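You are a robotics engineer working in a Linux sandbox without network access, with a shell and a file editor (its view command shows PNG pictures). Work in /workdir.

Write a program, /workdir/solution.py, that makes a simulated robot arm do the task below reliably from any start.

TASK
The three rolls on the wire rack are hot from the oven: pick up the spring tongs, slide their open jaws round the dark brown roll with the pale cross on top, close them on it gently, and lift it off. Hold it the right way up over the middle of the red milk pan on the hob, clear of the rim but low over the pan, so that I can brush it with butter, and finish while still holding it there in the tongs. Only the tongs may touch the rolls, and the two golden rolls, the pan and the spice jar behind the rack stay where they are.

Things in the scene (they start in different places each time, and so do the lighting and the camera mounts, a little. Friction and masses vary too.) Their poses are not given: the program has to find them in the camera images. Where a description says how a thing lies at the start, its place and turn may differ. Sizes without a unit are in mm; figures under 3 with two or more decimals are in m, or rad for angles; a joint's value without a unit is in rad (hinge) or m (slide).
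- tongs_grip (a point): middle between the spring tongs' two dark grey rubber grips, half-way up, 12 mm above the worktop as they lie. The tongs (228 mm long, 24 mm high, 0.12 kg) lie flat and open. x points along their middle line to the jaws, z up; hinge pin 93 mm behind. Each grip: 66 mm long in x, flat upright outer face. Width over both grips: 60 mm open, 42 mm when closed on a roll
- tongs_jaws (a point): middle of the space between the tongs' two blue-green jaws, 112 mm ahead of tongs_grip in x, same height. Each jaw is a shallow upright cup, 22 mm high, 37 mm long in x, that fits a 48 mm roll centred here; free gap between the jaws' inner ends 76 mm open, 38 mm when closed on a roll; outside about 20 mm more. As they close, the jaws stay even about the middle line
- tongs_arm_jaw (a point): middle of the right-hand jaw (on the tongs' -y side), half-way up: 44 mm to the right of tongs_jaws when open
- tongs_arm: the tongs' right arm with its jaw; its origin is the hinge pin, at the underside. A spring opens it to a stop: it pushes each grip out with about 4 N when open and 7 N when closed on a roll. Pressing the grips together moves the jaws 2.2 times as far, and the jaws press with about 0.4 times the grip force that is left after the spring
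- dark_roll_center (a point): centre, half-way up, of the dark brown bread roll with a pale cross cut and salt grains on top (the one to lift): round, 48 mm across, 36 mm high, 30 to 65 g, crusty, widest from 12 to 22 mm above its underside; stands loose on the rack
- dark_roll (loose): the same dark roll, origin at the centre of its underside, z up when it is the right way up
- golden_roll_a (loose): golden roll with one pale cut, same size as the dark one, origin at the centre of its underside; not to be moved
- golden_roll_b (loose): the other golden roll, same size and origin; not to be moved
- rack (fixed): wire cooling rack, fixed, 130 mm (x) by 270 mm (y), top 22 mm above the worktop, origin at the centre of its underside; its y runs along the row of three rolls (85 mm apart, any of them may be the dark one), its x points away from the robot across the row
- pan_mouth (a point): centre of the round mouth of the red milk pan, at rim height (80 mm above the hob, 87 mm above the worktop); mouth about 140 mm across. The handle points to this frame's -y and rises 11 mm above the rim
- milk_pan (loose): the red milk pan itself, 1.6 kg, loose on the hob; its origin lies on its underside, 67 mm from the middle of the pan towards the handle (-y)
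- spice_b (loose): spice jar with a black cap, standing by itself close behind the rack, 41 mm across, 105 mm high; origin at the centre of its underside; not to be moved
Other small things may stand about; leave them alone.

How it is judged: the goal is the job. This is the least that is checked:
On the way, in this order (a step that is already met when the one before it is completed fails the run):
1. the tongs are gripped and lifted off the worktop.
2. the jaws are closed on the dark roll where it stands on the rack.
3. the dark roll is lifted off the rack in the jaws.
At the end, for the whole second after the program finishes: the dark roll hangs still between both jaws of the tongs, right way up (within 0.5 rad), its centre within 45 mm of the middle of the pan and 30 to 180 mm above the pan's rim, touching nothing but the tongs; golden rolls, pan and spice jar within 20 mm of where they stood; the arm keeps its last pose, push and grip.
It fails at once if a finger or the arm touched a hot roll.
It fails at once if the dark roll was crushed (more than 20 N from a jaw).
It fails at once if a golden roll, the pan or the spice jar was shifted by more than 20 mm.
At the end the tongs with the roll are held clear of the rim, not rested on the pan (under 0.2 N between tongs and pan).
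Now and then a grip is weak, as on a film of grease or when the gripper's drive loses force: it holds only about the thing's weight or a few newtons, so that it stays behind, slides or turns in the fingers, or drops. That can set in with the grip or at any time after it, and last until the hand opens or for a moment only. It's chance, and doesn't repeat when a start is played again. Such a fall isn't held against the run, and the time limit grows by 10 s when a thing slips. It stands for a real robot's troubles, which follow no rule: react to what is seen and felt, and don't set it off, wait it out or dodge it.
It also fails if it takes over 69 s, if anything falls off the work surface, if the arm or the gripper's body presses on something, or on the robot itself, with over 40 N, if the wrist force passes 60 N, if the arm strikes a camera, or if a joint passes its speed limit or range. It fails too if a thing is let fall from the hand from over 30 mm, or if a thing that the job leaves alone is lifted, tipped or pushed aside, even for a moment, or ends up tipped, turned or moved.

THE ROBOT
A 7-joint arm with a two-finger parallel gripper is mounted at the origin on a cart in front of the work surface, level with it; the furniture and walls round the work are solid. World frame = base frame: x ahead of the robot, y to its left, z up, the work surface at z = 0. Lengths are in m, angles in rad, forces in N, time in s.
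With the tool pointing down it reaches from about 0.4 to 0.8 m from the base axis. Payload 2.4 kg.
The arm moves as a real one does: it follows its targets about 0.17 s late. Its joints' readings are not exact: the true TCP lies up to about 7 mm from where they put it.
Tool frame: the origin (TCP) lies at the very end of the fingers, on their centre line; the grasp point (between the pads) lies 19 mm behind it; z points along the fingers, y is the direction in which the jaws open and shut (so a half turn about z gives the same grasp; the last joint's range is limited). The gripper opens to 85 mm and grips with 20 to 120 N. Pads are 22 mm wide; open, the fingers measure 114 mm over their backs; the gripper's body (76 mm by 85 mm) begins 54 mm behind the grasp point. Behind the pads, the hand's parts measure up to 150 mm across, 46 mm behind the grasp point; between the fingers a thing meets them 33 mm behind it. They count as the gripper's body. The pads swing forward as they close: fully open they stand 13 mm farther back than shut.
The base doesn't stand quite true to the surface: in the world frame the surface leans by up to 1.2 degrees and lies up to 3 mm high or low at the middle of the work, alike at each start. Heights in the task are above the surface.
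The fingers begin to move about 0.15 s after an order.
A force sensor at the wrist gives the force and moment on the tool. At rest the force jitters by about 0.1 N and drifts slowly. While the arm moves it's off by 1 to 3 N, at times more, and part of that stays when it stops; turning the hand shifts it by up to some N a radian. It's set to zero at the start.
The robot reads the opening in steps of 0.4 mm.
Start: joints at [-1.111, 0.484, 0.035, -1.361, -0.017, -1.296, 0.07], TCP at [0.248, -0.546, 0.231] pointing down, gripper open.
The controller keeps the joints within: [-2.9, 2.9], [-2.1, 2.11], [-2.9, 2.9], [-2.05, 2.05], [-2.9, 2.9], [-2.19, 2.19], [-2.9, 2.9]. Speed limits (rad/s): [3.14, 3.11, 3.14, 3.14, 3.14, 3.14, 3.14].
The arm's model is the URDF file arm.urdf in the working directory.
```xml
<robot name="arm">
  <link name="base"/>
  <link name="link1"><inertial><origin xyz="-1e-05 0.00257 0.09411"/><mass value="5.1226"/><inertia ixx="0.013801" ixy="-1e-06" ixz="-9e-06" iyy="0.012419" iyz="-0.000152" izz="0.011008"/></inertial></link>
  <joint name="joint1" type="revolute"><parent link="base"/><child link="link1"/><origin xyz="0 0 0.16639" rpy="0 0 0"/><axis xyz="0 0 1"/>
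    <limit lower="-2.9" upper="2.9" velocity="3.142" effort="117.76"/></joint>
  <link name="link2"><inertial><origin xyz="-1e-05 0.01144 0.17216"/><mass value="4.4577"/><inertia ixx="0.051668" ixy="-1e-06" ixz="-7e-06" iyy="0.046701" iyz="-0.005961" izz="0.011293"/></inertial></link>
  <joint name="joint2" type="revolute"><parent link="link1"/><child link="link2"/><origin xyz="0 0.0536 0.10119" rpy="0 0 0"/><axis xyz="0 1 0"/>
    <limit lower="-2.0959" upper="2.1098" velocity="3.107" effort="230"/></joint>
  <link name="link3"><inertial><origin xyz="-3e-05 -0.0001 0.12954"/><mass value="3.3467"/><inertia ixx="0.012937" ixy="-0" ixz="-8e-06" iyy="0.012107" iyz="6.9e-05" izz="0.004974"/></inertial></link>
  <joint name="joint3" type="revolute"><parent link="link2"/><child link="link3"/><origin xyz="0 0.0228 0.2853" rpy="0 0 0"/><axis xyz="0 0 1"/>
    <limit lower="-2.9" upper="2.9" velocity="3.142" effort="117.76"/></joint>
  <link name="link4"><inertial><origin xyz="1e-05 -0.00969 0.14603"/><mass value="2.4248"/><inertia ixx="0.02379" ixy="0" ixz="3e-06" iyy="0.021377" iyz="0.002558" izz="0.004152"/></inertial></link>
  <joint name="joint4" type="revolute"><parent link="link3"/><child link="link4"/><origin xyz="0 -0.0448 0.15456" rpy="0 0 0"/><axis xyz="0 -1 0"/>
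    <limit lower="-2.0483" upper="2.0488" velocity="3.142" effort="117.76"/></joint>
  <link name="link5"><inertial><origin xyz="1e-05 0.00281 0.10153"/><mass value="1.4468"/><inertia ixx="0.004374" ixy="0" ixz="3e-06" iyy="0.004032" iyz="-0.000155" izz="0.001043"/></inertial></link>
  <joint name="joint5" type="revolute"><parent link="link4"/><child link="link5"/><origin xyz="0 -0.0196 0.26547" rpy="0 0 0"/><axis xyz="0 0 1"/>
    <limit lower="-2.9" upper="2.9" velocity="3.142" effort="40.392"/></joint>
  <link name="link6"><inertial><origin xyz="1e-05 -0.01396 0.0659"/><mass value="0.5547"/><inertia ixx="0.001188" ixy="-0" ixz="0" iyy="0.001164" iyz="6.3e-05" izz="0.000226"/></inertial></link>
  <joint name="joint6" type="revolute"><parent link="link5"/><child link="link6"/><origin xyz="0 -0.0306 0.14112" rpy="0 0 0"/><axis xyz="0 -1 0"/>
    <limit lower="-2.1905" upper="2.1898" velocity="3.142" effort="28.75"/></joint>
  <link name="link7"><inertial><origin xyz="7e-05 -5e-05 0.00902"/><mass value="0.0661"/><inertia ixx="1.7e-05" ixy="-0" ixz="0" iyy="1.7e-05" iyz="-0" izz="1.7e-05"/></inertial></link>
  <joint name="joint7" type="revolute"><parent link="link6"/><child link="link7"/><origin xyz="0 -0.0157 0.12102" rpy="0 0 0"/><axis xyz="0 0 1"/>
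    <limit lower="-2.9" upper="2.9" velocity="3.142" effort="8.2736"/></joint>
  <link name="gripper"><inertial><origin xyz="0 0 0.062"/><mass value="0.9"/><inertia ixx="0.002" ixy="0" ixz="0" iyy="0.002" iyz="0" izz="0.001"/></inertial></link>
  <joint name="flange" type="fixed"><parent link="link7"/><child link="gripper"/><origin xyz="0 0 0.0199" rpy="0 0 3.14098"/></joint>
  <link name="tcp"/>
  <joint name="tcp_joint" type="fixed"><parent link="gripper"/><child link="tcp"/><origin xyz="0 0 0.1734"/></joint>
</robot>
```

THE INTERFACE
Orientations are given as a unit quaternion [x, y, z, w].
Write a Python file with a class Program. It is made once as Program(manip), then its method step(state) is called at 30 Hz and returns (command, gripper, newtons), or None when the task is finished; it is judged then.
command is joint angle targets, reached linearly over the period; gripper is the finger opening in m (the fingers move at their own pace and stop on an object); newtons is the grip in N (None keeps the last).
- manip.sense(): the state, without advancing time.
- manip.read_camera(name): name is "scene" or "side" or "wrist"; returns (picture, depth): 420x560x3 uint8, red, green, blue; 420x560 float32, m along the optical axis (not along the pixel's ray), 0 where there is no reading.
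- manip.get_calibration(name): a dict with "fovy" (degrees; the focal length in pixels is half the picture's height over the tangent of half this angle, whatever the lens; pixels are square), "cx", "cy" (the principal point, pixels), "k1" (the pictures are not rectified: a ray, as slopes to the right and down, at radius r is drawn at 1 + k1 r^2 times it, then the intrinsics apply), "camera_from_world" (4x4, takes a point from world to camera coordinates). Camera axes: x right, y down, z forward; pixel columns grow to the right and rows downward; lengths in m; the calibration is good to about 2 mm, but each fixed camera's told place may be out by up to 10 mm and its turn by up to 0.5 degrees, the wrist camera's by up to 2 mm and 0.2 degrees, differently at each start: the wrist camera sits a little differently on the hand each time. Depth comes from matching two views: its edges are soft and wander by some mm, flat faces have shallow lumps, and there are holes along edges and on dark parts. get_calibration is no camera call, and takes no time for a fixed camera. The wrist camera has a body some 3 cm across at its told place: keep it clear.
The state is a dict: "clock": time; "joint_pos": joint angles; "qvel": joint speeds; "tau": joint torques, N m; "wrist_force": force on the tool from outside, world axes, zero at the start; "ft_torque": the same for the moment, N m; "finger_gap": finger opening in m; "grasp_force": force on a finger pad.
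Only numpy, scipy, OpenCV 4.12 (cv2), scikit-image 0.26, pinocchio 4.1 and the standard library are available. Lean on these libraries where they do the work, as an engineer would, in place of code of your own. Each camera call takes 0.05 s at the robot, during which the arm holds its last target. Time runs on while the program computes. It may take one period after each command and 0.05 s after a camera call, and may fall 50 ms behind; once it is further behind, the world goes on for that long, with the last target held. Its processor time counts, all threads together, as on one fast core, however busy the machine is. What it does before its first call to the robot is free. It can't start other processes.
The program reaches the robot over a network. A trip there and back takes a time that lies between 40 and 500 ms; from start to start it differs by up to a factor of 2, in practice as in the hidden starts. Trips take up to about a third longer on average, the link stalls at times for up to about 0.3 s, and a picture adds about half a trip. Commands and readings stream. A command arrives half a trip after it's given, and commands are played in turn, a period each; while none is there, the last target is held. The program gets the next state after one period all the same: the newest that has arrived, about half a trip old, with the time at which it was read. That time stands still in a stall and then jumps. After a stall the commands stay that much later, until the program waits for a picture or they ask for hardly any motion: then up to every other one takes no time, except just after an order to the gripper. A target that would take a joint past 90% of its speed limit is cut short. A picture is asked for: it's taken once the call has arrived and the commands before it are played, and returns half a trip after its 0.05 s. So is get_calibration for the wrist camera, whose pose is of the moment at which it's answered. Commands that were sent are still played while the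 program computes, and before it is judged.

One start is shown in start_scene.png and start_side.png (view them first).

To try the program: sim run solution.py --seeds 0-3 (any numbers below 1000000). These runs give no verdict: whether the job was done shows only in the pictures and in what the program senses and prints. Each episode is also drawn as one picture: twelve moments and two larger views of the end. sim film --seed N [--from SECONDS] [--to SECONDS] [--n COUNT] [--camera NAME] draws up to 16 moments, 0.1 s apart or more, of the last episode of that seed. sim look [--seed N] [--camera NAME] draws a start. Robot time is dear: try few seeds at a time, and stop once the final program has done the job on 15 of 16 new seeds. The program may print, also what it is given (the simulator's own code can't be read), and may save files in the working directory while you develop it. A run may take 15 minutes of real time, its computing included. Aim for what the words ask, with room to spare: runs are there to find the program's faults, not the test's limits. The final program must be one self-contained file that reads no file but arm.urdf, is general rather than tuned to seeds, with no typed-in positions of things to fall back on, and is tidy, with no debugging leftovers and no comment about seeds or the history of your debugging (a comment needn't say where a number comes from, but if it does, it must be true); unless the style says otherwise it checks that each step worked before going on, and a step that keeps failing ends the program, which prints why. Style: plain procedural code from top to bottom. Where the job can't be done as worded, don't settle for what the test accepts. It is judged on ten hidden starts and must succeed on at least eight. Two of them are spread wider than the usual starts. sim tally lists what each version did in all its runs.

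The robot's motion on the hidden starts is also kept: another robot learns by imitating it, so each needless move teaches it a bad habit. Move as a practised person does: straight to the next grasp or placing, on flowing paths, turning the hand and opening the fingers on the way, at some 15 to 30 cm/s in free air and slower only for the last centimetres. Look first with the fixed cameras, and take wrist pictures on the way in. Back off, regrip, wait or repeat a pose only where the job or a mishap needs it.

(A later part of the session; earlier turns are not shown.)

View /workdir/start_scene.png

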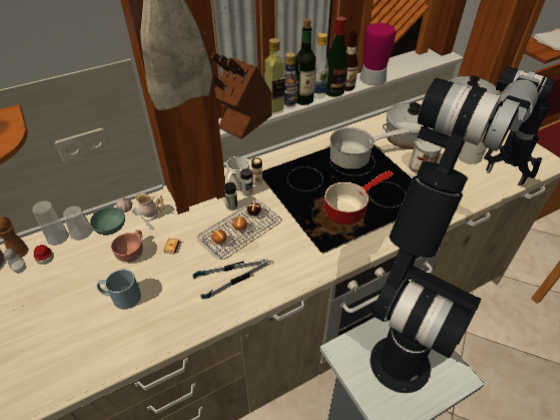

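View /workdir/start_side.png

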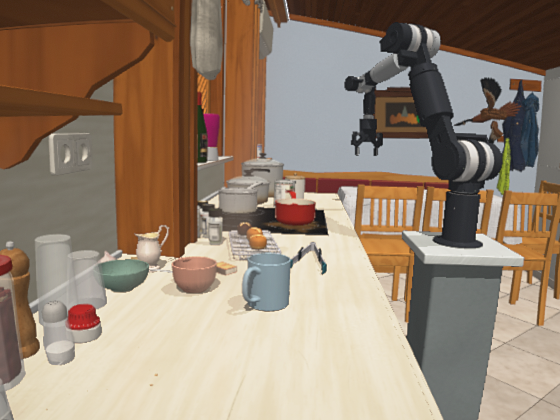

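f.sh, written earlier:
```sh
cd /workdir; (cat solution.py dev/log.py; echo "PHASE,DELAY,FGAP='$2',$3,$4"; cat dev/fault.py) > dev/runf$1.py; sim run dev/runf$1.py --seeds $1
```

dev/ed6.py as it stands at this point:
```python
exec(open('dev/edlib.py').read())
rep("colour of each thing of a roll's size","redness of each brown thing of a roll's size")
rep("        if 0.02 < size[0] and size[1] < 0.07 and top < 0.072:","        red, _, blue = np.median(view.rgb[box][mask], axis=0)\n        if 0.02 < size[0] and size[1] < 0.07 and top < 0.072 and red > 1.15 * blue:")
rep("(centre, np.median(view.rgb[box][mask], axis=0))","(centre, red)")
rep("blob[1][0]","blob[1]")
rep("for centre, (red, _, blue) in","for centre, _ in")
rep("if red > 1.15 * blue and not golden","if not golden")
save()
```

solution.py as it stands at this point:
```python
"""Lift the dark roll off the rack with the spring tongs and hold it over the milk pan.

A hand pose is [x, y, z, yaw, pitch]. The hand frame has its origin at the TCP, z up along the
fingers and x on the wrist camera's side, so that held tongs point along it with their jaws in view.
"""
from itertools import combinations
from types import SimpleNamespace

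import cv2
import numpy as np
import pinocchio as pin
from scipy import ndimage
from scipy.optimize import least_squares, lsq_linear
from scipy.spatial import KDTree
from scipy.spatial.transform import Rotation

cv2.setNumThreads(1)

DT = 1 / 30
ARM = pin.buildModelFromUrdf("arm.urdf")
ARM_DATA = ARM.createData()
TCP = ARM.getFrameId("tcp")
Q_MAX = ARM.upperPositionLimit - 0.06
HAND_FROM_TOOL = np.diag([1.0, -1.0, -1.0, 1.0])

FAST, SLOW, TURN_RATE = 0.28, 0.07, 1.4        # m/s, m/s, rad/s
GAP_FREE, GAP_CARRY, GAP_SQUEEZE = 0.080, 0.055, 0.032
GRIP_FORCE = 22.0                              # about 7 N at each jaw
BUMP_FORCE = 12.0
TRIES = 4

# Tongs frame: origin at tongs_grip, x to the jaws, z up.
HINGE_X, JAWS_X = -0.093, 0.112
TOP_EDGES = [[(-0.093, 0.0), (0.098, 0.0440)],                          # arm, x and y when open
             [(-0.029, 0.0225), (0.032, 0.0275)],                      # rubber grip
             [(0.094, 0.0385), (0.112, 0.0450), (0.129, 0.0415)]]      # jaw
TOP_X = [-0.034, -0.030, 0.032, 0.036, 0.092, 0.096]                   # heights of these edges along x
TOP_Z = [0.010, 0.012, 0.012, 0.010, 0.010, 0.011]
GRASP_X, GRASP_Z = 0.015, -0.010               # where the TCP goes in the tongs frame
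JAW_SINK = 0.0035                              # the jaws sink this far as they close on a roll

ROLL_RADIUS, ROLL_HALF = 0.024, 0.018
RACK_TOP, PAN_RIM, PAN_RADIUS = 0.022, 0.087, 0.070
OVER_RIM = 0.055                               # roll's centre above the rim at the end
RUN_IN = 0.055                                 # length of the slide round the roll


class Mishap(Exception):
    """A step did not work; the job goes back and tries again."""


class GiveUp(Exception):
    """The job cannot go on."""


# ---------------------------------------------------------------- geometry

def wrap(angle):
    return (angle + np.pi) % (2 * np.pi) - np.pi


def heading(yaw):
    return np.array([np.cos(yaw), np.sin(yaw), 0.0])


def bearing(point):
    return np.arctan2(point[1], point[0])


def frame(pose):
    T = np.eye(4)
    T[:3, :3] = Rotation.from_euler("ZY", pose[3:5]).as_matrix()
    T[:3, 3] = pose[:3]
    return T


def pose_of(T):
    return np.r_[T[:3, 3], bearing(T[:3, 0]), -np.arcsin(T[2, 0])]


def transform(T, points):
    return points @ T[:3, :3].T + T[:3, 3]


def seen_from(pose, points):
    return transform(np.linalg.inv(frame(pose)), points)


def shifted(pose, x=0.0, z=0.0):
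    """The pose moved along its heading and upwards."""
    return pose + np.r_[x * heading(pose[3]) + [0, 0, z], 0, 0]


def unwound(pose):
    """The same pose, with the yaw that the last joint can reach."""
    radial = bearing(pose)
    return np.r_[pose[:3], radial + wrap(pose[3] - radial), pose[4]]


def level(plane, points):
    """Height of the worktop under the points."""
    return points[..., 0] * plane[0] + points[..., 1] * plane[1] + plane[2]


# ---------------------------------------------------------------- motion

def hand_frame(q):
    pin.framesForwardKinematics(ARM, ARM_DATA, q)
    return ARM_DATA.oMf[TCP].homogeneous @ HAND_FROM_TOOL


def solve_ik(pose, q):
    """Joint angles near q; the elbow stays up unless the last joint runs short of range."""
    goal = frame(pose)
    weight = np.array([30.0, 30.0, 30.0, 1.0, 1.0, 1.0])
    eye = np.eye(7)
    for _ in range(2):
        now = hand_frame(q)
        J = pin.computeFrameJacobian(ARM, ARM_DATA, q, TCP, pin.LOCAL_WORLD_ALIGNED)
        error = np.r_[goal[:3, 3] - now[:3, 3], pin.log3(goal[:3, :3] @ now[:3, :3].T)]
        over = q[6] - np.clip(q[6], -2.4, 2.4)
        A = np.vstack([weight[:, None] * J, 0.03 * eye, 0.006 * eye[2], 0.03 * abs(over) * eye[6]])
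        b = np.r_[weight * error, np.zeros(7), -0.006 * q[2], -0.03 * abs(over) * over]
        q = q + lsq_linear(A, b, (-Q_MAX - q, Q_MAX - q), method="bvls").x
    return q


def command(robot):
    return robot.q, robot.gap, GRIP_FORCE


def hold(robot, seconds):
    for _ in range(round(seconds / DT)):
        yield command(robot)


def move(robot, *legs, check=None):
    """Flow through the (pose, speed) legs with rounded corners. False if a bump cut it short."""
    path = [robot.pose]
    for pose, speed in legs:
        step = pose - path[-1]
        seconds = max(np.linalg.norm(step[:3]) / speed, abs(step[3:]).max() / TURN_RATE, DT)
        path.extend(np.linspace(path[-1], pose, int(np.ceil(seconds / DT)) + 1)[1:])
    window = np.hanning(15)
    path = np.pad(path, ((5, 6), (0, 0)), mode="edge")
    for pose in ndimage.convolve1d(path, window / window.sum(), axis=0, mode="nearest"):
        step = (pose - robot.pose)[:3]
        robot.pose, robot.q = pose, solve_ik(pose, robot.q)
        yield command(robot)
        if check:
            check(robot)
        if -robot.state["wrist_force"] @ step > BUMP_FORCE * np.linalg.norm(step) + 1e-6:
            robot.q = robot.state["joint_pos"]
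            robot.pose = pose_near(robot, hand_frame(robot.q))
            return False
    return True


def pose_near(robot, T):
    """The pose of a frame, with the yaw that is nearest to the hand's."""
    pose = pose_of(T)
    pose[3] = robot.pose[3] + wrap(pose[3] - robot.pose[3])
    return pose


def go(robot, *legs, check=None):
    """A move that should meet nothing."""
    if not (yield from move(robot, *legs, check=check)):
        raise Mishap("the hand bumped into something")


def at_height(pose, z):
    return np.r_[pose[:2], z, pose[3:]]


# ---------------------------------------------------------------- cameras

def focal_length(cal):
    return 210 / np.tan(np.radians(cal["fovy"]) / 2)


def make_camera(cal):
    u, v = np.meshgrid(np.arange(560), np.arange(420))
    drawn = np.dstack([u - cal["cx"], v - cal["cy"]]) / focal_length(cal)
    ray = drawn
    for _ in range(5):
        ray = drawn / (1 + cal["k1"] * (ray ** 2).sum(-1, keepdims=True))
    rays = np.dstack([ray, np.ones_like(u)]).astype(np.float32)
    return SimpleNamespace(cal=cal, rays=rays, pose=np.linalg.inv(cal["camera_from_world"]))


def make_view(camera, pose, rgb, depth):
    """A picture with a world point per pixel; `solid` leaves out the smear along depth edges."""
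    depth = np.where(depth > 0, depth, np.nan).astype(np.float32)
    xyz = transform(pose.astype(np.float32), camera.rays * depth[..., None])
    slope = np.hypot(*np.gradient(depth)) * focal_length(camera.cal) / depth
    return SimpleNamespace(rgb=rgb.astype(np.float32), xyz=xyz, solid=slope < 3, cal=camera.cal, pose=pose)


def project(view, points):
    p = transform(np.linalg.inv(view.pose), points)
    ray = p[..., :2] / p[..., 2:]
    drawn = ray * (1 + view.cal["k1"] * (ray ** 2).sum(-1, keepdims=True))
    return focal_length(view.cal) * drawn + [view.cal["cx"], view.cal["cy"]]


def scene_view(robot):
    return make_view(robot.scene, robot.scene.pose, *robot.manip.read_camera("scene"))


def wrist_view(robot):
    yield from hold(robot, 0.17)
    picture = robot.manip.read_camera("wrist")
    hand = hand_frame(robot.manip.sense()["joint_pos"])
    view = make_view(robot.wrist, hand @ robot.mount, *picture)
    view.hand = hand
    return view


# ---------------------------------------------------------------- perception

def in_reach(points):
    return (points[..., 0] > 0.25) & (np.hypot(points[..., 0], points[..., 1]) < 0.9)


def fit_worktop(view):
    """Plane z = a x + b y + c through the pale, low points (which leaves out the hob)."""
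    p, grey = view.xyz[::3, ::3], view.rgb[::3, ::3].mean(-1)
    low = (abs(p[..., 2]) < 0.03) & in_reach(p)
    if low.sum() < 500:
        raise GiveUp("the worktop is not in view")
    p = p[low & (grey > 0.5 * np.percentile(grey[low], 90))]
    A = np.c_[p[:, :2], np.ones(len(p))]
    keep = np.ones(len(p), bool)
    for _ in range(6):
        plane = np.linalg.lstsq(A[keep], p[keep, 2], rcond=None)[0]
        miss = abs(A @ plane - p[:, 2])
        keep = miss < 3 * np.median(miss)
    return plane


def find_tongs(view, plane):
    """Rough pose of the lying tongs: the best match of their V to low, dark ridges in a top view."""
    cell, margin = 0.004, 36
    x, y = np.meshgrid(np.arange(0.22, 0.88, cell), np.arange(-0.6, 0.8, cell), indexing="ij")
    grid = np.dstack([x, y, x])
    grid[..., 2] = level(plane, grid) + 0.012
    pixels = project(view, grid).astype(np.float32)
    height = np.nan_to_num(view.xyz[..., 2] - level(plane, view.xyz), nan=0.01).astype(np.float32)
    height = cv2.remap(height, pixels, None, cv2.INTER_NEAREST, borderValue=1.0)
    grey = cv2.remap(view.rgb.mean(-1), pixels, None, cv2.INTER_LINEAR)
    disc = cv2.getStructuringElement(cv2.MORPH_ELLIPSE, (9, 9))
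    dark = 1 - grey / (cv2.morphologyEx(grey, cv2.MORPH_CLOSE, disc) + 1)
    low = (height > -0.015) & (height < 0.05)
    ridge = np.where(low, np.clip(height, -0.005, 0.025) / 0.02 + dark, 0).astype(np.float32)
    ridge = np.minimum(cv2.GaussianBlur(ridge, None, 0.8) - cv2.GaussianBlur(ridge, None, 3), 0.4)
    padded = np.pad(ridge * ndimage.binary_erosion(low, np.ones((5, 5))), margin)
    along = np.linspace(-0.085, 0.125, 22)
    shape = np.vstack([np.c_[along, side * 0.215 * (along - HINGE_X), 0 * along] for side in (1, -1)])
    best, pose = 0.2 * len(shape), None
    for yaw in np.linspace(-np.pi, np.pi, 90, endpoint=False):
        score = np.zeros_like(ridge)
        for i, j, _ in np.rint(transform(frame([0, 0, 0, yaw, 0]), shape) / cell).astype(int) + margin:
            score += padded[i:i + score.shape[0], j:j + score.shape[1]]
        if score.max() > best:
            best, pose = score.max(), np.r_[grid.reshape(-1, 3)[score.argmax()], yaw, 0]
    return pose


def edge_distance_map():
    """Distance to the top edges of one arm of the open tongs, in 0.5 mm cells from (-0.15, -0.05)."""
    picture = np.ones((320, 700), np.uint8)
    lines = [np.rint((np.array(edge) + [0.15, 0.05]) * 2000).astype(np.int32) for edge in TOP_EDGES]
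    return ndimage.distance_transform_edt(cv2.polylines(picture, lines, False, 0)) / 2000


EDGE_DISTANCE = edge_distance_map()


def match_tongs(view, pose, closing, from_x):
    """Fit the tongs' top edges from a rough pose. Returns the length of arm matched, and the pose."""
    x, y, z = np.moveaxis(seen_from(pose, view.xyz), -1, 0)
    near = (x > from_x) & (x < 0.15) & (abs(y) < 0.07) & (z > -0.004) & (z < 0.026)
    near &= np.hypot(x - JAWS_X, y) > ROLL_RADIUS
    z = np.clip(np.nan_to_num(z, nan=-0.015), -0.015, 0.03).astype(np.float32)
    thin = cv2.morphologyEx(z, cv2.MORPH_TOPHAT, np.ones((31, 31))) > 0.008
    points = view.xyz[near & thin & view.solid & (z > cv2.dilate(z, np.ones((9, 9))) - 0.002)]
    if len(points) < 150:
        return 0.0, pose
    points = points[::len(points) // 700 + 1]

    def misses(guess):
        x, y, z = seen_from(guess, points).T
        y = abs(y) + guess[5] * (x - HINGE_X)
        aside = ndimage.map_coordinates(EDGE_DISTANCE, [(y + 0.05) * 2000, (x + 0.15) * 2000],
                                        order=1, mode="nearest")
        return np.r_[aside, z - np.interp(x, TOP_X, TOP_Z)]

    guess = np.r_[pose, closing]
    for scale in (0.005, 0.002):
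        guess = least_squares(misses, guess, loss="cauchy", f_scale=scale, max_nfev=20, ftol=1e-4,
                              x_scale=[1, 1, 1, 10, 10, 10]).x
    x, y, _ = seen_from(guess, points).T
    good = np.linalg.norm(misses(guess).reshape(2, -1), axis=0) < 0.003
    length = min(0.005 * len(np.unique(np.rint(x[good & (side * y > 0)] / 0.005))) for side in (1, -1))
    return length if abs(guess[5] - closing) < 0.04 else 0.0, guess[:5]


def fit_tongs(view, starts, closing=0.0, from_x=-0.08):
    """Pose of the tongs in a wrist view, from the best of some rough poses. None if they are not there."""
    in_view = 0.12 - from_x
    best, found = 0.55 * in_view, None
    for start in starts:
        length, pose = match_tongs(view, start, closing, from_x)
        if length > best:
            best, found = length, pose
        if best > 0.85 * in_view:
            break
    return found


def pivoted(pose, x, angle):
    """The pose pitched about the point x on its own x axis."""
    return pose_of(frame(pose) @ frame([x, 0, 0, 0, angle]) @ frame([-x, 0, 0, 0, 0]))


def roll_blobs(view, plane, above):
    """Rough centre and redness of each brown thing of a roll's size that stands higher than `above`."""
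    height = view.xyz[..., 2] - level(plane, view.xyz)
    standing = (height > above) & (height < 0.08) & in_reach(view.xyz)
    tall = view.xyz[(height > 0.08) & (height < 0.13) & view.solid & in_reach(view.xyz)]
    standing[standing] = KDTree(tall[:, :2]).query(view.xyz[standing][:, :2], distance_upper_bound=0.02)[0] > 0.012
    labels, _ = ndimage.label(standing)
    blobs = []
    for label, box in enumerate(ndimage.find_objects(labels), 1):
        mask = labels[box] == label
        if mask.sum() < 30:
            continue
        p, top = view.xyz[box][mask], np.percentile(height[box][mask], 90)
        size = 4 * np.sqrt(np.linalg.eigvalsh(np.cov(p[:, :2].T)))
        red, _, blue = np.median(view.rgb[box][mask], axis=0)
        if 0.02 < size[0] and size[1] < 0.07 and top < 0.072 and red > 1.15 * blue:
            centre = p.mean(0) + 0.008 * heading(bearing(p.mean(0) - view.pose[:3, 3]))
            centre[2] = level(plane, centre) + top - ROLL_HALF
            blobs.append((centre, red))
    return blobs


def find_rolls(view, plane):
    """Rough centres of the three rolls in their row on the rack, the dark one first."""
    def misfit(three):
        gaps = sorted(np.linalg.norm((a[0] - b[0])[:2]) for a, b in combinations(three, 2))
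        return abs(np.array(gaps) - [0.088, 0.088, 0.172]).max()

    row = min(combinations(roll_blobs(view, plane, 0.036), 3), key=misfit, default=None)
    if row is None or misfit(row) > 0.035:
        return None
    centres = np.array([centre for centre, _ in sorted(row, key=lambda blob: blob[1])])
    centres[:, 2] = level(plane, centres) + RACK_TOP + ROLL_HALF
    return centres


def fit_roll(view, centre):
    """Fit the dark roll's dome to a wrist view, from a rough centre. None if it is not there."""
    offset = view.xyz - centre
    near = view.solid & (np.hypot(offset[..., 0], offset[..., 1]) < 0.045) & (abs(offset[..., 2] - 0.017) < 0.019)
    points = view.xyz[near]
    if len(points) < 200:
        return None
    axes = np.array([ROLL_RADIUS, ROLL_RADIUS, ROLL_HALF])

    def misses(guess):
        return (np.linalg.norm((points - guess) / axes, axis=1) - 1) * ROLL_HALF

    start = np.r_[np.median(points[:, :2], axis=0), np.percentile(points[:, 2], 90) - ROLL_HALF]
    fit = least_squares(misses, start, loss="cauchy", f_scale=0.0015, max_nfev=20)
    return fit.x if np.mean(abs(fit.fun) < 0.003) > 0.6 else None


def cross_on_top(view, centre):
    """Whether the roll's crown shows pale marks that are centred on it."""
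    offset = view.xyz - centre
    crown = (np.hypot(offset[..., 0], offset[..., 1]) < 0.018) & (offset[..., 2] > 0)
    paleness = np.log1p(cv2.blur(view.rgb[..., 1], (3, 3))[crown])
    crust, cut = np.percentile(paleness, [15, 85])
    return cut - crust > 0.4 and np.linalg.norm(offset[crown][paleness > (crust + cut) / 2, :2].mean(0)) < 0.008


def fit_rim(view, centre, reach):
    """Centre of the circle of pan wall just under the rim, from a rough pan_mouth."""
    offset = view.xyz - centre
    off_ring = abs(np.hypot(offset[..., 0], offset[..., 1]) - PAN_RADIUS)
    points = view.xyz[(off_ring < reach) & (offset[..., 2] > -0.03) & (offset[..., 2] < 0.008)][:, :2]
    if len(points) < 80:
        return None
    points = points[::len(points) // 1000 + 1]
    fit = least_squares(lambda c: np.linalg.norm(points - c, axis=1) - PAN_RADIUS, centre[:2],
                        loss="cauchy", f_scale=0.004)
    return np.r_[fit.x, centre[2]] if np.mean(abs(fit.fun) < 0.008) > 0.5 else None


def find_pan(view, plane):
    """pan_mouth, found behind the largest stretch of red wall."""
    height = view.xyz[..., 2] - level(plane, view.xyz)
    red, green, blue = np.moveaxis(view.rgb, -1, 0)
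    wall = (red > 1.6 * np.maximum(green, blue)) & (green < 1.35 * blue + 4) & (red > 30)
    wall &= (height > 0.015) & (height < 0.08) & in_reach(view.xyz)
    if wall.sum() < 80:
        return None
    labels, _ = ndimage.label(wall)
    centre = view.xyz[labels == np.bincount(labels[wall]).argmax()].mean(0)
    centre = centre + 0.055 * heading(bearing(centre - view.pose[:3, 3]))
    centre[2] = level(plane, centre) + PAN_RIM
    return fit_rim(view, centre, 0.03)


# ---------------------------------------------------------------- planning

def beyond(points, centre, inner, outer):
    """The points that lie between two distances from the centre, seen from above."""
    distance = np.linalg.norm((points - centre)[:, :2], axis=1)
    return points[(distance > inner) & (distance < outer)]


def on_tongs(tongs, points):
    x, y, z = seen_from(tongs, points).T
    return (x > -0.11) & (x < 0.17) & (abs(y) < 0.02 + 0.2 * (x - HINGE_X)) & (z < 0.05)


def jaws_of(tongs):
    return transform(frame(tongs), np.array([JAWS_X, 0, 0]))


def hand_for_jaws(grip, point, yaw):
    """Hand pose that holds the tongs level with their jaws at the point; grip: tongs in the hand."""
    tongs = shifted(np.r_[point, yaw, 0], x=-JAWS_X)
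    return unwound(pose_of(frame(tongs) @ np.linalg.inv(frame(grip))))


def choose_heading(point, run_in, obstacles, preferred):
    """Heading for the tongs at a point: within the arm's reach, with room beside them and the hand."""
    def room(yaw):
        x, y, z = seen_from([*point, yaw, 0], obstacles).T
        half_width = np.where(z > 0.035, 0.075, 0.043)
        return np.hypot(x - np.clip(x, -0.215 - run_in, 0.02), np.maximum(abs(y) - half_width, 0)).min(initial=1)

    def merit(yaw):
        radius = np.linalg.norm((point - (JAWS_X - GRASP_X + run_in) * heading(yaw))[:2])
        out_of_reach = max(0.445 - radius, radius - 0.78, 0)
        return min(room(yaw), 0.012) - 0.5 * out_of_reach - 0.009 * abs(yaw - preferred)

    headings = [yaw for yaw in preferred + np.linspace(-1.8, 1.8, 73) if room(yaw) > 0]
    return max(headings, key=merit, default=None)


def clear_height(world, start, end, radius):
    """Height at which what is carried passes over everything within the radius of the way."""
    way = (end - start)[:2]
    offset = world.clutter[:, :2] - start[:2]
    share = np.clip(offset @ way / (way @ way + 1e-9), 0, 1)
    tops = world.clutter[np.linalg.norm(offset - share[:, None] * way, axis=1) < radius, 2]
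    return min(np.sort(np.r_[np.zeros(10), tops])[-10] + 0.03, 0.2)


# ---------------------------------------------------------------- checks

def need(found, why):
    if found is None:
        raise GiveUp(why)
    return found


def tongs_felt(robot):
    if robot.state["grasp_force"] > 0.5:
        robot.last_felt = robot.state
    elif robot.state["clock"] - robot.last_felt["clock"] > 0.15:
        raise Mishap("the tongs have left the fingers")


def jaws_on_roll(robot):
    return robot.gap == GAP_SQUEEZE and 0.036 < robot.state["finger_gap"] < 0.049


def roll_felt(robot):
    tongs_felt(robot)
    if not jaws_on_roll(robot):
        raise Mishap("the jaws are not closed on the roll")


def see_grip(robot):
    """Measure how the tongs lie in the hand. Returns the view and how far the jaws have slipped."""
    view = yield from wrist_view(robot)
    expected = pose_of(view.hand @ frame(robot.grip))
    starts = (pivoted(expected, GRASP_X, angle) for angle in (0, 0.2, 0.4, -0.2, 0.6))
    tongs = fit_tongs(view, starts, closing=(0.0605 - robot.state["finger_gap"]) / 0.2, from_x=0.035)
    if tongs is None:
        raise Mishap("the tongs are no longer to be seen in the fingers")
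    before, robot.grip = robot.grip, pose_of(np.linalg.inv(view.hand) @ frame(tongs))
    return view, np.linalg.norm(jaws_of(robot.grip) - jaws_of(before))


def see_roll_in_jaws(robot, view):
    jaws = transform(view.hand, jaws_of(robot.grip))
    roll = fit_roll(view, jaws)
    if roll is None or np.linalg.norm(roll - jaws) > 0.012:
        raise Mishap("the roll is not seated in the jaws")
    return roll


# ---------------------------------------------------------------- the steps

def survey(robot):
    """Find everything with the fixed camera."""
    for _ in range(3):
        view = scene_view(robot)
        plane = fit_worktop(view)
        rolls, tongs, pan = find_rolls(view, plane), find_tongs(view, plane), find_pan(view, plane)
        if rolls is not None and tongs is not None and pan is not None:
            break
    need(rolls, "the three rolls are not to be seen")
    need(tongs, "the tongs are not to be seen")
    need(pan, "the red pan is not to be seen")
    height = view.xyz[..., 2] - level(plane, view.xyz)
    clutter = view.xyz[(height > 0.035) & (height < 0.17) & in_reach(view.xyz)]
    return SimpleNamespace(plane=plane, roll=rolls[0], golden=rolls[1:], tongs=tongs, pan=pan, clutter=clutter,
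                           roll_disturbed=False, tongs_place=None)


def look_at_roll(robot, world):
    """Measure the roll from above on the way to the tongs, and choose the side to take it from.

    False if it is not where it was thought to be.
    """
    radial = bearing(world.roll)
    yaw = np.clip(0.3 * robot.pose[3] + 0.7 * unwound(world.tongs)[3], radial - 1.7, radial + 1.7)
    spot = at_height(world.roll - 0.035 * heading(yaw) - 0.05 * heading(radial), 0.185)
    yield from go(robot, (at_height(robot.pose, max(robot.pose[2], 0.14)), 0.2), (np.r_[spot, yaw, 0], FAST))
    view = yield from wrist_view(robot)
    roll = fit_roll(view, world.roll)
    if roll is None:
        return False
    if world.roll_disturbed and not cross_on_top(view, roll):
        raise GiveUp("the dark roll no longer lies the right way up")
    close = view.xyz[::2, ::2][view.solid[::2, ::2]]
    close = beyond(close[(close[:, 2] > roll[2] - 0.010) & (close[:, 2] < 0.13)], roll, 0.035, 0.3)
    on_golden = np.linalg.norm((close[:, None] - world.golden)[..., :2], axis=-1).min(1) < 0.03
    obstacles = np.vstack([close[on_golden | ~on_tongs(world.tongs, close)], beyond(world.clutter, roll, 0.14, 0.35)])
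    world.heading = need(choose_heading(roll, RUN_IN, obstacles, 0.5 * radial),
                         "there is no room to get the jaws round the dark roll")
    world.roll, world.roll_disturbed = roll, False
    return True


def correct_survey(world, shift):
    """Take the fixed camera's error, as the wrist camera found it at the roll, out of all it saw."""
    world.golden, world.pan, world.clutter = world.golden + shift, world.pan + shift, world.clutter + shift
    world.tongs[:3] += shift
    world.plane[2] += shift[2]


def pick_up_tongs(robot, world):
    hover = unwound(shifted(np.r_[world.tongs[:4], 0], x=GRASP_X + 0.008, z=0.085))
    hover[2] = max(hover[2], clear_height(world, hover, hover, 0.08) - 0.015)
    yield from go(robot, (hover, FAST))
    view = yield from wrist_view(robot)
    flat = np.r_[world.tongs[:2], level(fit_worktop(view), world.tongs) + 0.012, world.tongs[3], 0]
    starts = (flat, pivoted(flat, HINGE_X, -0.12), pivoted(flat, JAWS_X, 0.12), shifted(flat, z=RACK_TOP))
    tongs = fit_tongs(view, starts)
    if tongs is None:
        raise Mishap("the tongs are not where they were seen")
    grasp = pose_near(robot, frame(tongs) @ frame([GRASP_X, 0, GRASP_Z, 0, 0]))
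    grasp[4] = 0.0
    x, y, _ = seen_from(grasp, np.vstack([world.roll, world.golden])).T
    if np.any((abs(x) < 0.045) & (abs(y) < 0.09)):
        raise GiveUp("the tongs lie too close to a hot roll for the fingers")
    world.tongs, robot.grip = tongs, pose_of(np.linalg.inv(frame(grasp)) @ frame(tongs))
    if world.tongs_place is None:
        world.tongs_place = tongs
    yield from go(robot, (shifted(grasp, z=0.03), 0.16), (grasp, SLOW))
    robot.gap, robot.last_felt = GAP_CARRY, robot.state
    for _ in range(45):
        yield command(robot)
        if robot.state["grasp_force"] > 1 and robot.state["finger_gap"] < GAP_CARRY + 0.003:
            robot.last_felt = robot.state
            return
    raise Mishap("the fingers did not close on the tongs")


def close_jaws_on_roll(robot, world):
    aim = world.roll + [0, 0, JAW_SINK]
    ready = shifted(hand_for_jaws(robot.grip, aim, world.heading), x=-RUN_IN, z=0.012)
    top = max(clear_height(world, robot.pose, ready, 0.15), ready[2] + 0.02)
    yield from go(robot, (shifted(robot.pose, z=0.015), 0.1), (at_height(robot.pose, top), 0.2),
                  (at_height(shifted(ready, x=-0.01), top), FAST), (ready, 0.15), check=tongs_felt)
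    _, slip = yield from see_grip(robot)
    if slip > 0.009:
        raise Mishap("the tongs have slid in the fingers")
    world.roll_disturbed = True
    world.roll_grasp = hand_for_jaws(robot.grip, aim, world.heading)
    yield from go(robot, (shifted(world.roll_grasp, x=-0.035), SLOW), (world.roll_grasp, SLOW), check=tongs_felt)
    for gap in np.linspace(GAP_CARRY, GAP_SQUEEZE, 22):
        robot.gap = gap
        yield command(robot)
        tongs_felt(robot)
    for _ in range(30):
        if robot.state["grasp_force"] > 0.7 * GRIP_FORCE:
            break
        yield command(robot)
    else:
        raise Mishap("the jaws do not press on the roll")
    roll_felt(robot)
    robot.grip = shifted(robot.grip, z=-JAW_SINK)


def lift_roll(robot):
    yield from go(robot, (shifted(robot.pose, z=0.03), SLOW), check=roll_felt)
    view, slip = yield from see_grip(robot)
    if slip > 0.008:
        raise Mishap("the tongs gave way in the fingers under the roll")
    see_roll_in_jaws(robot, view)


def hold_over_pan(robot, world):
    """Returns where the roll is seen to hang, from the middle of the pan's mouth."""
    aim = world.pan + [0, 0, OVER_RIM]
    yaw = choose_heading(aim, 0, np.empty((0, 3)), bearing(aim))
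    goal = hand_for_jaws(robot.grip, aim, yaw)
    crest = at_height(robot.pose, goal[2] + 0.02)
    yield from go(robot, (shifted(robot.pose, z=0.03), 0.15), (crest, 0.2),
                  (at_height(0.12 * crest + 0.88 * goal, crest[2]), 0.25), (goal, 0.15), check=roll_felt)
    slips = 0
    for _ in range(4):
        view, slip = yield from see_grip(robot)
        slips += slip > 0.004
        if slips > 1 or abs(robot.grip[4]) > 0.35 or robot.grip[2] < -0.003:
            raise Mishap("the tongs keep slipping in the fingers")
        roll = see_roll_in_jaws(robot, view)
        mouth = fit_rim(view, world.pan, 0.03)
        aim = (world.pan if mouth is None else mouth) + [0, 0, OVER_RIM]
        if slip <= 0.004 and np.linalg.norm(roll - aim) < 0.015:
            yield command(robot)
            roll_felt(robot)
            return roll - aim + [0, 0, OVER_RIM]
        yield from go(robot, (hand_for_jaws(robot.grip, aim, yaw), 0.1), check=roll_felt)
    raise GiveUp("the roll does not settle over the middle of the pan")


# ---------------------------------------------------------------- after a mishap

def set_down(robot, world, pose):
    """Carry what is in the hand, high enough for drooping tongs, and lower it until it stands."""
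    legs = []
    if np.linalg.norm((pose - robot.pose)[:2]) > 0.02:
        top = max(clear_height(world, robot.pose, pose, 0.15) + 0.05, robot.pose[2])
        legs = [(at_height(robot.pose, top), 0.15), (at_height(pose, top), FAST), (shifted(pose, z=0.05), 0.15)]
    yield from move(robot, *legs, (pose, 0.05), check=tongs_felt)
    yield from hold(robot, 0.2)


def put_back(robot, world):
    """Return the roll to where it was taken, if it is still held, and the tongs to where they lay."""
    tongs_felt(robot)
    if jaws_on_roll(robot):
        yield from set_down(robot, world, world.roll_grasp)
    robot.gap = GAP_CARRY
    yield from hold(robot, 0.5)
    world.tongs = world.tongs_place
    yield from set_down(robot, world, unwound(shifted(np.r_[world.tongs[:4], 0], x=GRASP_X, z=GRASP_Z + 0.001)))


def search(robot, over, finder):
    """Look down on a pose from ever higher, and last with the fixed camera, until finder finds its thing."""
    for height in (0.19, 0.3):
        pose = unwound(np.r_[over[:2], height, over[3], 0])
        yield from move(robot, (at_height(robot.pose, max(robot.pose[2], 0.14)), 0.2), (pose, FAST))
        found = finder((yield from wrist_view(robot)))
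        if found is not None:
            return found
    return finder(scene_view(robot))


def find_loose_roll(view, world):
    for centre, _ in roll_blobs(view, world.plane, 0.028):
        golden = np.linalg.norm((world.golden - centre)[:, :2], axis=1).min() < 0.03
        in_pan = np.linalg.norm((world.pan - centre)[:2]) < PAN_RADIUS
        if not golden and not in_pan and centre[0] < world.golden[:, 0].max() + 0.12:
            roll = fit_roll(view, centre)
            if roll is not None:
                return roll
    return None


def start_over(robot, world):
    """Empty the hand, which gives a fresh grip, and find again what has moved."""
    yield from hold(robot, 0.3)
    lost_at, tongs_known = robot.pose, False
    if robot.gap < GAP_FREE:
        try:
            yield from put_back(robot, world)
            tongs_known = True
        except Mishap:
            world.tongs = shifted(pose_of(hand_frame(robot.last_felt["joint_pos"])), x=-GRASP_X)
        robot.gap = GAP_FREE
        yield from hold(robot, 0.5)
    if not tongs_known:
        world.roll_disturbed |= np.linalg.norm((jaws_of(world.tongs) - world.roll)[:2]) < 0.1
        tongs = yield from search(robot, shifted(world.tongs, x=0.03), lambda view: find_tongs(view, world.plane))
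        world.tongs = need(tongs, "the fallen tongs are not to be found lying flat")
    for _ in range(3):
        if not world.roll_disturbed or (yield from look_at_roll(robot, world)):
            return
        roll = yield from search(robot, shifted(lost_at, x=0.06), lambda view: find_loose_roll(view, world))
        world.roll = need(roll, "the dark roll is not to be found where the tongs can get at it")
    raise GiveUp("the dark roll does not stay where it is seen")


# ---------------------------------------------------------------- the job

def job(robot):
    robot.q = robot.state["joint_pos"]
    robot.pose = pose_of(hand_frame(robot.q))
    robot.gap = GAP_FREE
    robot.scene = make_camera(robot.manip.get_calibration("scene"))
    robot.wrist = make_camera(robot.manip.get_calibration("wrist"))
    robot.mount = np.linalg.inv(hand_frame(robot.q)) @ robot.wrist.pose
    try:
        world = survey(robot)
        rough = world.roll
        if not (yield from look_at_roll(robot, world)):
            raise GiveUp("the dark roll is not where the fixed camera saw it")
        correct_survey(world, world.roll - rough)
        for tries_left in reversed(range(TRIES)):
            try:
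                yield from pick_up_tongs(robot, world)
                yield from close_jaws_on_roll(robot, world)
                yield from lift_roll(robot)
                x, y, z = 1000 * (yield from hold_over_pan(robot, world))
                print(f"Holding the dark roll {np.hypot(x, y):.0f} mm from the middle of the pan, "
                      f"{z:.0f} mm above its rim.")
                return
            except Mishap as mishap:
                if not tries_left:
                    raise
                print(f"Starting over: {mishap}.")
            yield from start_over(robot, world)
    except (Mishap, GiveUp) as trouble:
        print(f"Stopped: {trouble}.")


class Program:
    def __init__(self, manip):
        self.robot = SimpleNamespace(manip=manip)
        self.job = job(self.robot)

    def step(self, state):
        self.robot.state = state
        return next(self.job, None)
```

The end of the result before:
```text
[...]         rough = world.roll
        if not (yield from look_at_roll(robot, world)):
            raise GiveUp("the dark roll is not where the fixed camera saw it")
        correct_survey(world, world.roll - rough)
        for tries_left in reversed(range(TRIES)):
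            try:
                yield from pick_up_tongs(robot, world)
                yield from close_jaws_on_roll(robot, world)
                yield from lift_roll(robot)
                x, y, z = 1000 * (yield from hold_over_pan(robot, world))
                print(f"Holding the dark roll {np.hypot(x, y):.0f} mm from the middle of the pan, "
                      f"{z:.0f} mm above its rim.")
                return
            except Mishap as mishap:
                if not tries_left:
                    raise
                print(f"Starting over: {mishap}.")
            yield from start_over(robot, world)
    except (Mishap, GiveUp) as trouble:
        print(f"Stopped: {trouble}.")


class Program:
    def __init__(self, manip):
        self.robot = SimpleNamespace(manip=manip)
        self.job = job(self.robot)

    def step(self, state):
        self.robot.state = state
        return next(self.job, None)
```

```bash
cd /workdir; cat > dev/ed8.py <<'E'
exec(open('dev/edlib.py').read())
rep("0.0440)]],X","") if False else None
rep("(0.098, 0.0440)],                          # arm","(0.098, 0.0440)],                         # arm")
rep("Rough centre and redness of","Rough centre and brightness of")
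rep('''def find_loose_roll(view, world):
''','''def find_loose_roll(view, world):
    """The fallen roll, if it lies outside the pan and not among the things behind the rack."""
''')
rep('''    """Fit the tongs' top edges from a rough pose. Returns the length of arm matched, and the pose."""
''','''    """Fit the tongs' top edges from a rough pose. Returns the length of arm matched, and the pose.

    closing: angle by which each arm is pressed in; from_x: where the part in view begins.
    """
''')
rep('''def set_down(robot, world, pose):''','''def set_down(robot, world, pose):''')
save()
E
python dev/ed8.py; (sh dev/f.sh 18 lift_roll 0.2 0.055; sh dev/f.sh 19 close_jaws_on_roll 0.9 0.068) | grep -v -e drawn -e fit_ -e choose
```

```text
seed 18: ran (35.71 s, 0.26 s of it while the program computed)
  peaks (forces smoothed over 0.04 s; joint_speed as a share of its limit): {'wrist_N': 8.19, 'joint_speed': 0.52}
  printed:
    0.0 find_tongs [ 0.472   0.456   0.0131 -1.2566  0.    ] from   0.071s
    13.03 FAULT [0.514  0.0814 0.0433 0.336  0.0065]
    Starting over: the jaws are not closed on the roll.
    21.45 cross_on_top True from   0.004s
    Holding the dark roll 8 mm from the middle of the pan, 55 mm above its rim.
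    log 27177.76 gap 0.041496 f 23.4 [ 0.2525 -0.5071 -1.5976]
1 run
seed 19: ran (23.86 s, 0.12 s of it while the program computed)
  peaks (forces smoothed over 0.04 s; joint_speed as a share of its limit): {'wrist_N': 11.1, 'joint_speed': 0.24}
  printed:
    0.0 find_tongs [0.404  0.32   0.0073 1.117  0.    ] from   0.067s
    8.19 FAULT [0.4369 0.3033 0.0922 0.9287 0.004 ]
    Starting over: the tongs have left the fingers.
    10.8 find_tongs [0.428  0.264  0.0201 0.7679 0.    ] from   0.072s
    Holding the dark roll 6 mm from the middle of the pan, 55 mm above its rim.
    log 27223.38 gap 0.04186 f 23.1 [-0.2126 -0.0511 -1.8038]
1 run
```

```bash
cd /workdir; sim run solution.py --seeds 2000-2007 | grep -v printed; sim run solution.py --seeds 2008-2015 | grep -v printed
```

```text
seed 2000: ran (18.48 s, 0.24 s of it while the program computed)
  peaks (forces smoothed over 0.04 s; joint_speed as a share of its limit): {'wrist_N': 9.06, 'joint_speed': 0.29}
    Holding the dark roll 11 mm from the middle of the pan, 55 mm above its rim.
seed 2001: ran (17.51 s, 0.24 s of it while the program computed)
  peaks (forces smoothed over 0.04 s; joint_speed as a share of its limit): {'wrist_N': 8.38, 'joint_speed': 0.24}
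    Holding the dark roll 4 mm from the middle of the pan, 56 mm above its rim.
seed 2002: ran (17.45 s, 0.12 s of it while the program computed)
  peaks (forces smoothed over 0.04 s; joint_speed as a share of its limit): {'wrist_N': 9.34, 'joint_speed': 0.47}
    Holding the dark roll 6 mm from the middle of the pan, 54 mm above its rim.
seed 2003: ran (17.74 s, 0.18 s of it while the program computed)
  peaks (forces smoothed over 0.04 s; joint_speed as a share of its limit): {'wrist_N': 8.51, 'joint_speed': 0.58}
    Holding the dark roll 8 mm from the middle of the pan, 54 mm above its rim.
seed 2004: ran (19.2 s, 0.13 s of it while the program computed)
  peaks (forces smoothed over 0.04 s; joint_speed as a share of its limit): {'wrist_N': 9.03, 'joint_speed': 0.43}
    Holding the dark roll 7 mm from the middle of the pan, 54 mm above its rim.
seed 2005: ran (18.55 s, 0.2 s of it while the program computed)
  peaks (forces smoothed over 0.04 s; joint_speed as a share of its limit): {'wrist_N': 8.18, 'joint_speed': 0.29}
    Holding the dark roll 6 mm from the middle of the pan, 56 mm above its rim.
seed 2006: ran (17.89 s, 0.17 s of it while the program computed)
  peaks (forces smoothed over 0.04 s; joint_speed as a share of its limit): {'wrist_N': 9.74, 'joint_speed': 0.33}
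    Holding the dark roll 5 mm from the middle of the pan, 54 mm above its rim.
seed 2007: ran (18.03 s, 0.07 s of it while the program computed)
  peaks (forces smoothed over 0.04 s; joint_speed as a share of its limit): {'wrist_N': 8.33, 'joint_speed': 0.48}
    Holding the dark roll 3 mm from the middle of the pan, 55 mm above its rim.
seed 2000 drawn, picture: /workdir/pics/film_60_2000.png
seed 2001 drawn, picture: /workdir/pics/film_60_2001.png
seed 2002 drawn, picture: /workdir/pics/film_60_2002.png
seed 2003 drawn, picture: /workdir/pics/film_60_2003.png
seed 2004 drawn, picture: /workdir/pics/film_60_2004.png
seed 2005 drawn, picture: /workdir/pics/film_60_2005.png
seed 2006 drawn, picture: /workdir/pics/film_60_2006.png
seed 2007 drawn, picture: /workdir/pics/film_60_2007.png
8 run
seed 2008: ran (18.92 s, 0.06 s of it while the program computed)
  peaks (forces smoothed over 0.04 s; joint_speed as a share of its limit): {'wrist_N': 10.92, 'joint_speed': 0.32}
    Holding the dark roll 7 mm from the middle of the pan, 54 mm above its rim.
seed 2009: ran (17.39 s, 0.07 s of it while the program computed)
  peaks (forces smoothed over 0.04 s; joint_speed as a share of its limit): {'wrist_N': 10.69, 'joint_speed': 0.2}
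    Holding the dark roll 13 mm from the middle of the pan, 55 mm above its rim.
seed 2010: ran (17.29 s, 0.11 s of it while the program computed)
  peaks (forces smoothed over 0.04 s; joint_speed as a share of its limit): {'wrist_N': 7.75, 'joint_speed': 0.17}
    Holding the dark roll 3 mm from the middle of the pan, 54 mm above its rim.
seed 2011: ran (17.89 s, 0.23 s of it while the program computed)
  peaks (forces smoothed over 0.04 s; joint_speed as a share of its limit): {'wrist_N': 9.07, 'joint_speed': 0.55}
    Holding the dark roll 3 mm from the middle of the pan, 55 mm above its rim.
seed 2012: ran (16.91 s, 0.06 s of it while the program computed)
  peaks (forces smoothed over 0.04 s; joint_speed as a share of its limit): {'wrist_N': 10.7, 'joint_speed': 0.17}
    Holding the dark roll 7 mm from the middle of the pan, 55 mm above its rim.
seed 2013: ran (17.41 s, 0.06 s of it while the program computed)
  peaks (forces smoothed over 0.04 s; joint_speed as a share of its limit): {'wrist_N': 10.42, 'joint_speed': 0.49}
    Holding the dark roll 3 mm from the middle of the pan, 54 mm above its rim.
seed 2014: ran (18.59 s, 0.18 s of it while the program computed)
  peaks (forces smoothed over 0.04 s; joint_speed as a share of its limit): {'wrist_N': 10.27, 'joint_speed': 0.48}
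    Holding the dark roll 6 mm from the middle of the pan, 54 mm above its rim.
seed 2015: ran (18.68 s, 0.08 s of it while the program computed)
  peaks (forces smoothed over 0.04 s; joint_speed as a share of its limit): {'wrist_N': 8.75, 'joint_speed': 0.48}
    Holding the dark roll 10 mm from the middle of the pan, 54 mm above its rim.
seed 2008 drawn, picture: /workdir/pics/film_68_2008.png
seed 2009 drawn, picture: /workdir/pics/film_68_2009.png
seed 2010 drawn, picture: /workdir/pics/film_68_2010.png
seed 2011 drawn, picture: /workdir/pics/film_68_2011.png
seed 2012 drawn, picture: /workdir/pics/film_68_2012.png
seed 2013 drawn, picture: /workdir/pics/film_68_2013.png
seed 2014 drawn, picture: /workdir/pics/film_68_2014.png
seed 2015 drawn, picture: /workdir/pics/film_68_2015.png
8 run
```

```bash
cd /workdir; python - <<'E'
import cv2,glob,numpy as np
ims=[cv2.resize(cv2.imread(f)[675:],None,fx=.5,fy=.5,interpolation=cv2.INTER_AREA) for f in sorted(glob.glob('pics/film_*_20??.png'))]
ims+=[0*ims[0]]*2
cv2.imwrite('pics/m.png',np.vstack([np.hstack(ims[i:i+3]) for i in range(0,18,3)]))
E
sim tally; grep -n -i -e seed -e debug solution.py
```

View /workdir/pics/m.png

```text
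versions 1-9: 32 runs
version 10, dev/runf13.py: 1 runs, on seeds 13; peak wrist force 8 N, highest fall 22 mm, largest shift of a thing to be left alone 0 mm
version 11, dev/runf14.py: 1 runs, on seeds 14; peak wrist force 10 N, highest fall 63 mm, largest shift of a thing to be left alone 0 mm
version 12, dev/runf12.py: 1 runs, on seeds 12; peak wrist force 11 N, highest fall 30 mm, largest shift of a thing to be left alone 0 mm
version 13, dev/runf13.py: 1 runs, on seeds 13; peak wrist force 9 N, highest fall 38 mm, largest shift of a thing to be left alone 0 mm
version 14, dev/runf15.py: 1 runs, on seeds 15; peak wrist force 11 N, highest fall 45 mm, largest shift of a thing to be left alone 0 mm
version 15, dev/runf16.py: 1 runs, on seeds 16; peak wrist force 9 N, highest fall 74 mm, largest shift of a thing to be left alone 0 mm
version 16, dev/runf17.py: 1 runs, on seeds 17; peak wrist force 9 N, highest fall 51 mm, largest shift of a thing to be left alone 0 mm
version 17, dev/runf12.py: 1 runs, on seeds 12; peak wrist force 10 N, highest fall 37 mm, largest shift of a thing to be left alone 0 mm
version 18, dev/run.py: 10 runs, on seeds 100-109; peak wrist force 11 N, highest fall 0 mm, largest shift of a thing to be left alone 0 mm
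version 19, dev/runf18.py: 1 runs, on seeds 18; peak wrist force 8 N, highest fall 0 mm, largest shift of a thing to be left alone 0 mm
version 20, dev/runf19.py: 1 runs, on seeds 19; peak wrist force 11 N, highest fall 54 mm, largest shift of a thing to be left alone 0 mm
version 21, solution.py as it stands: 16 runs, on seeds 2000-2015; peak wrist force 11 N, highest fall 0 mm, largest shift of a thing to be left alone 0 mm
```

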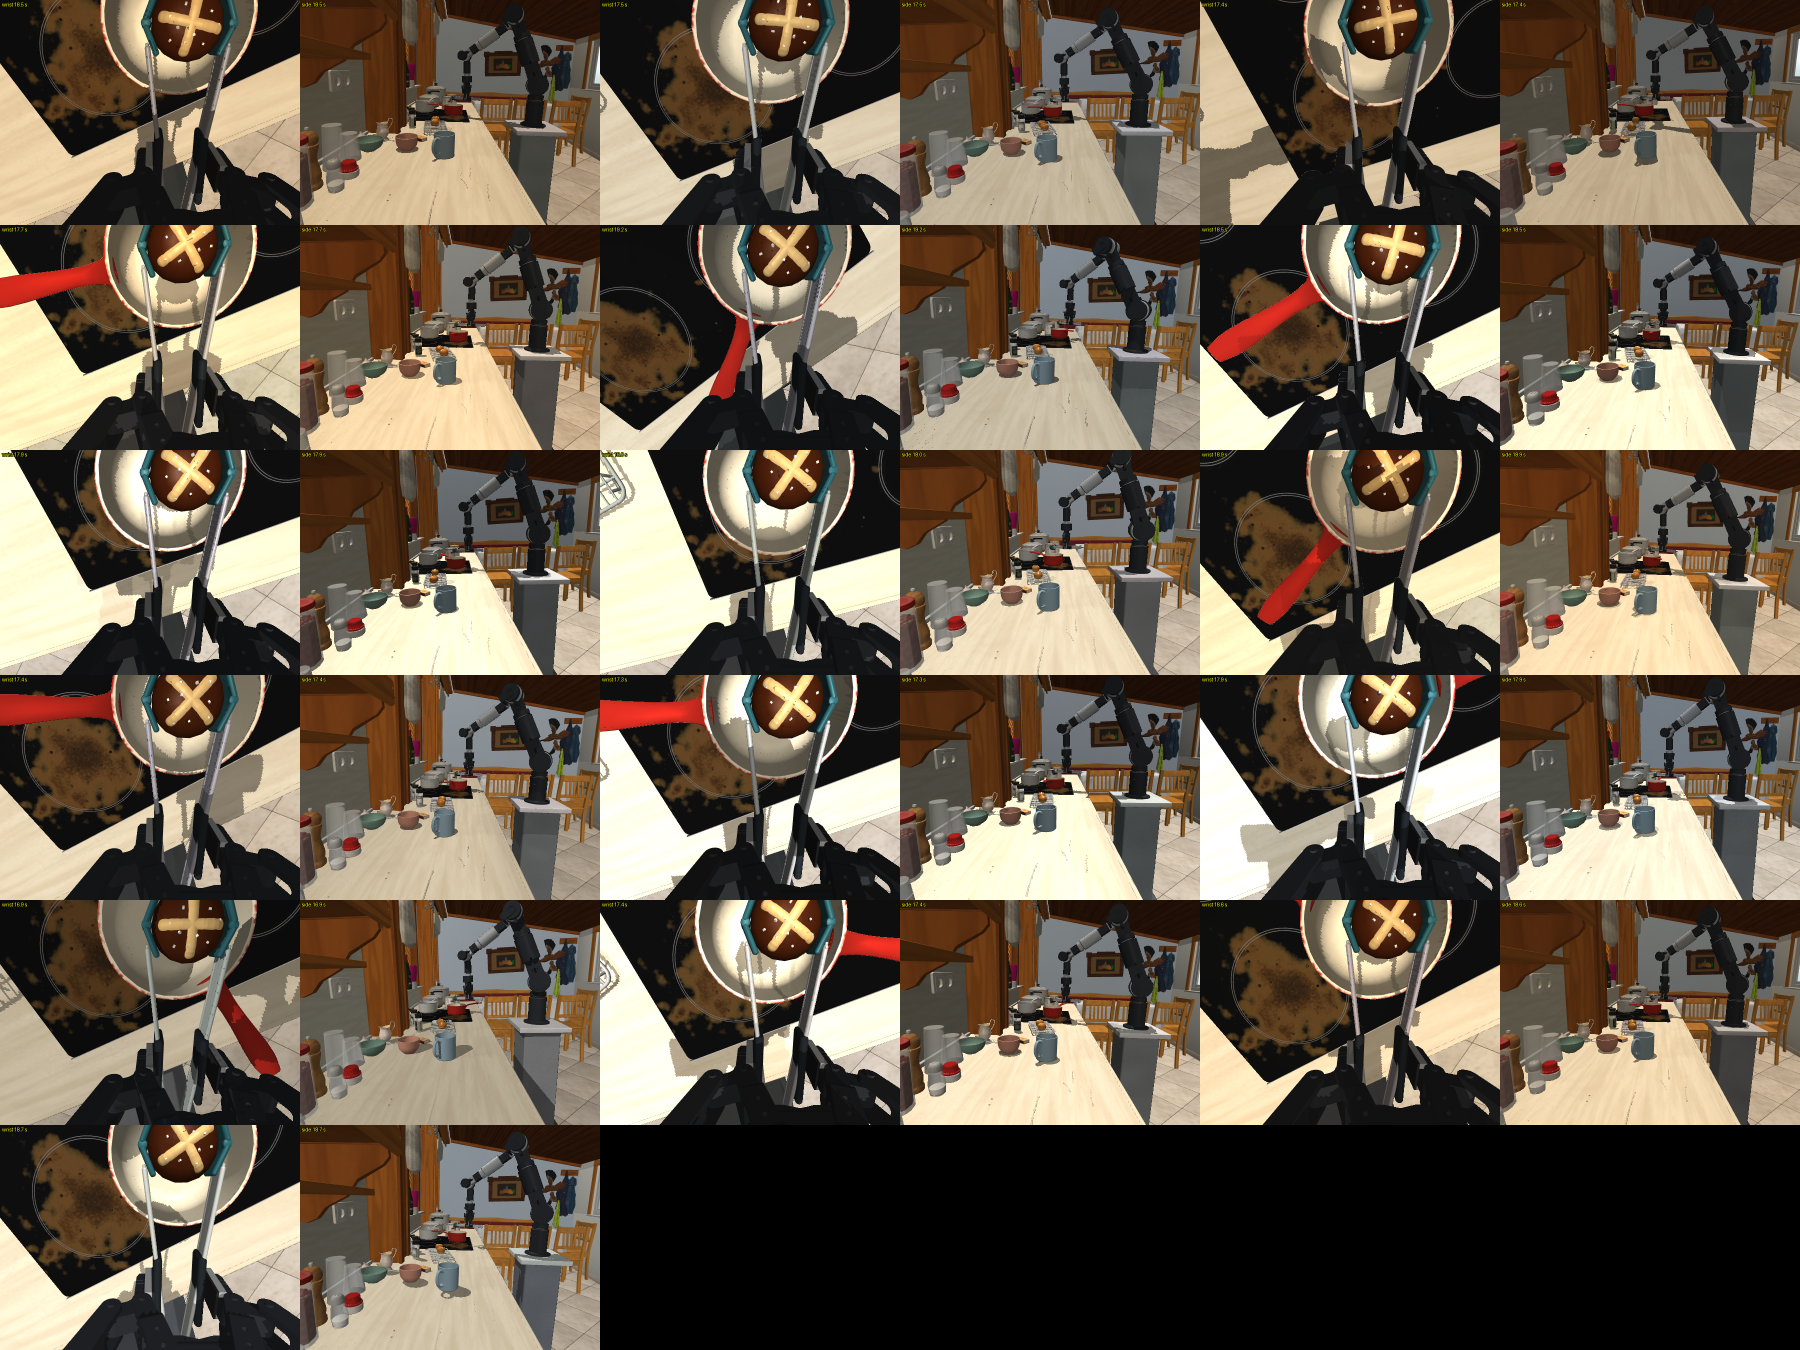

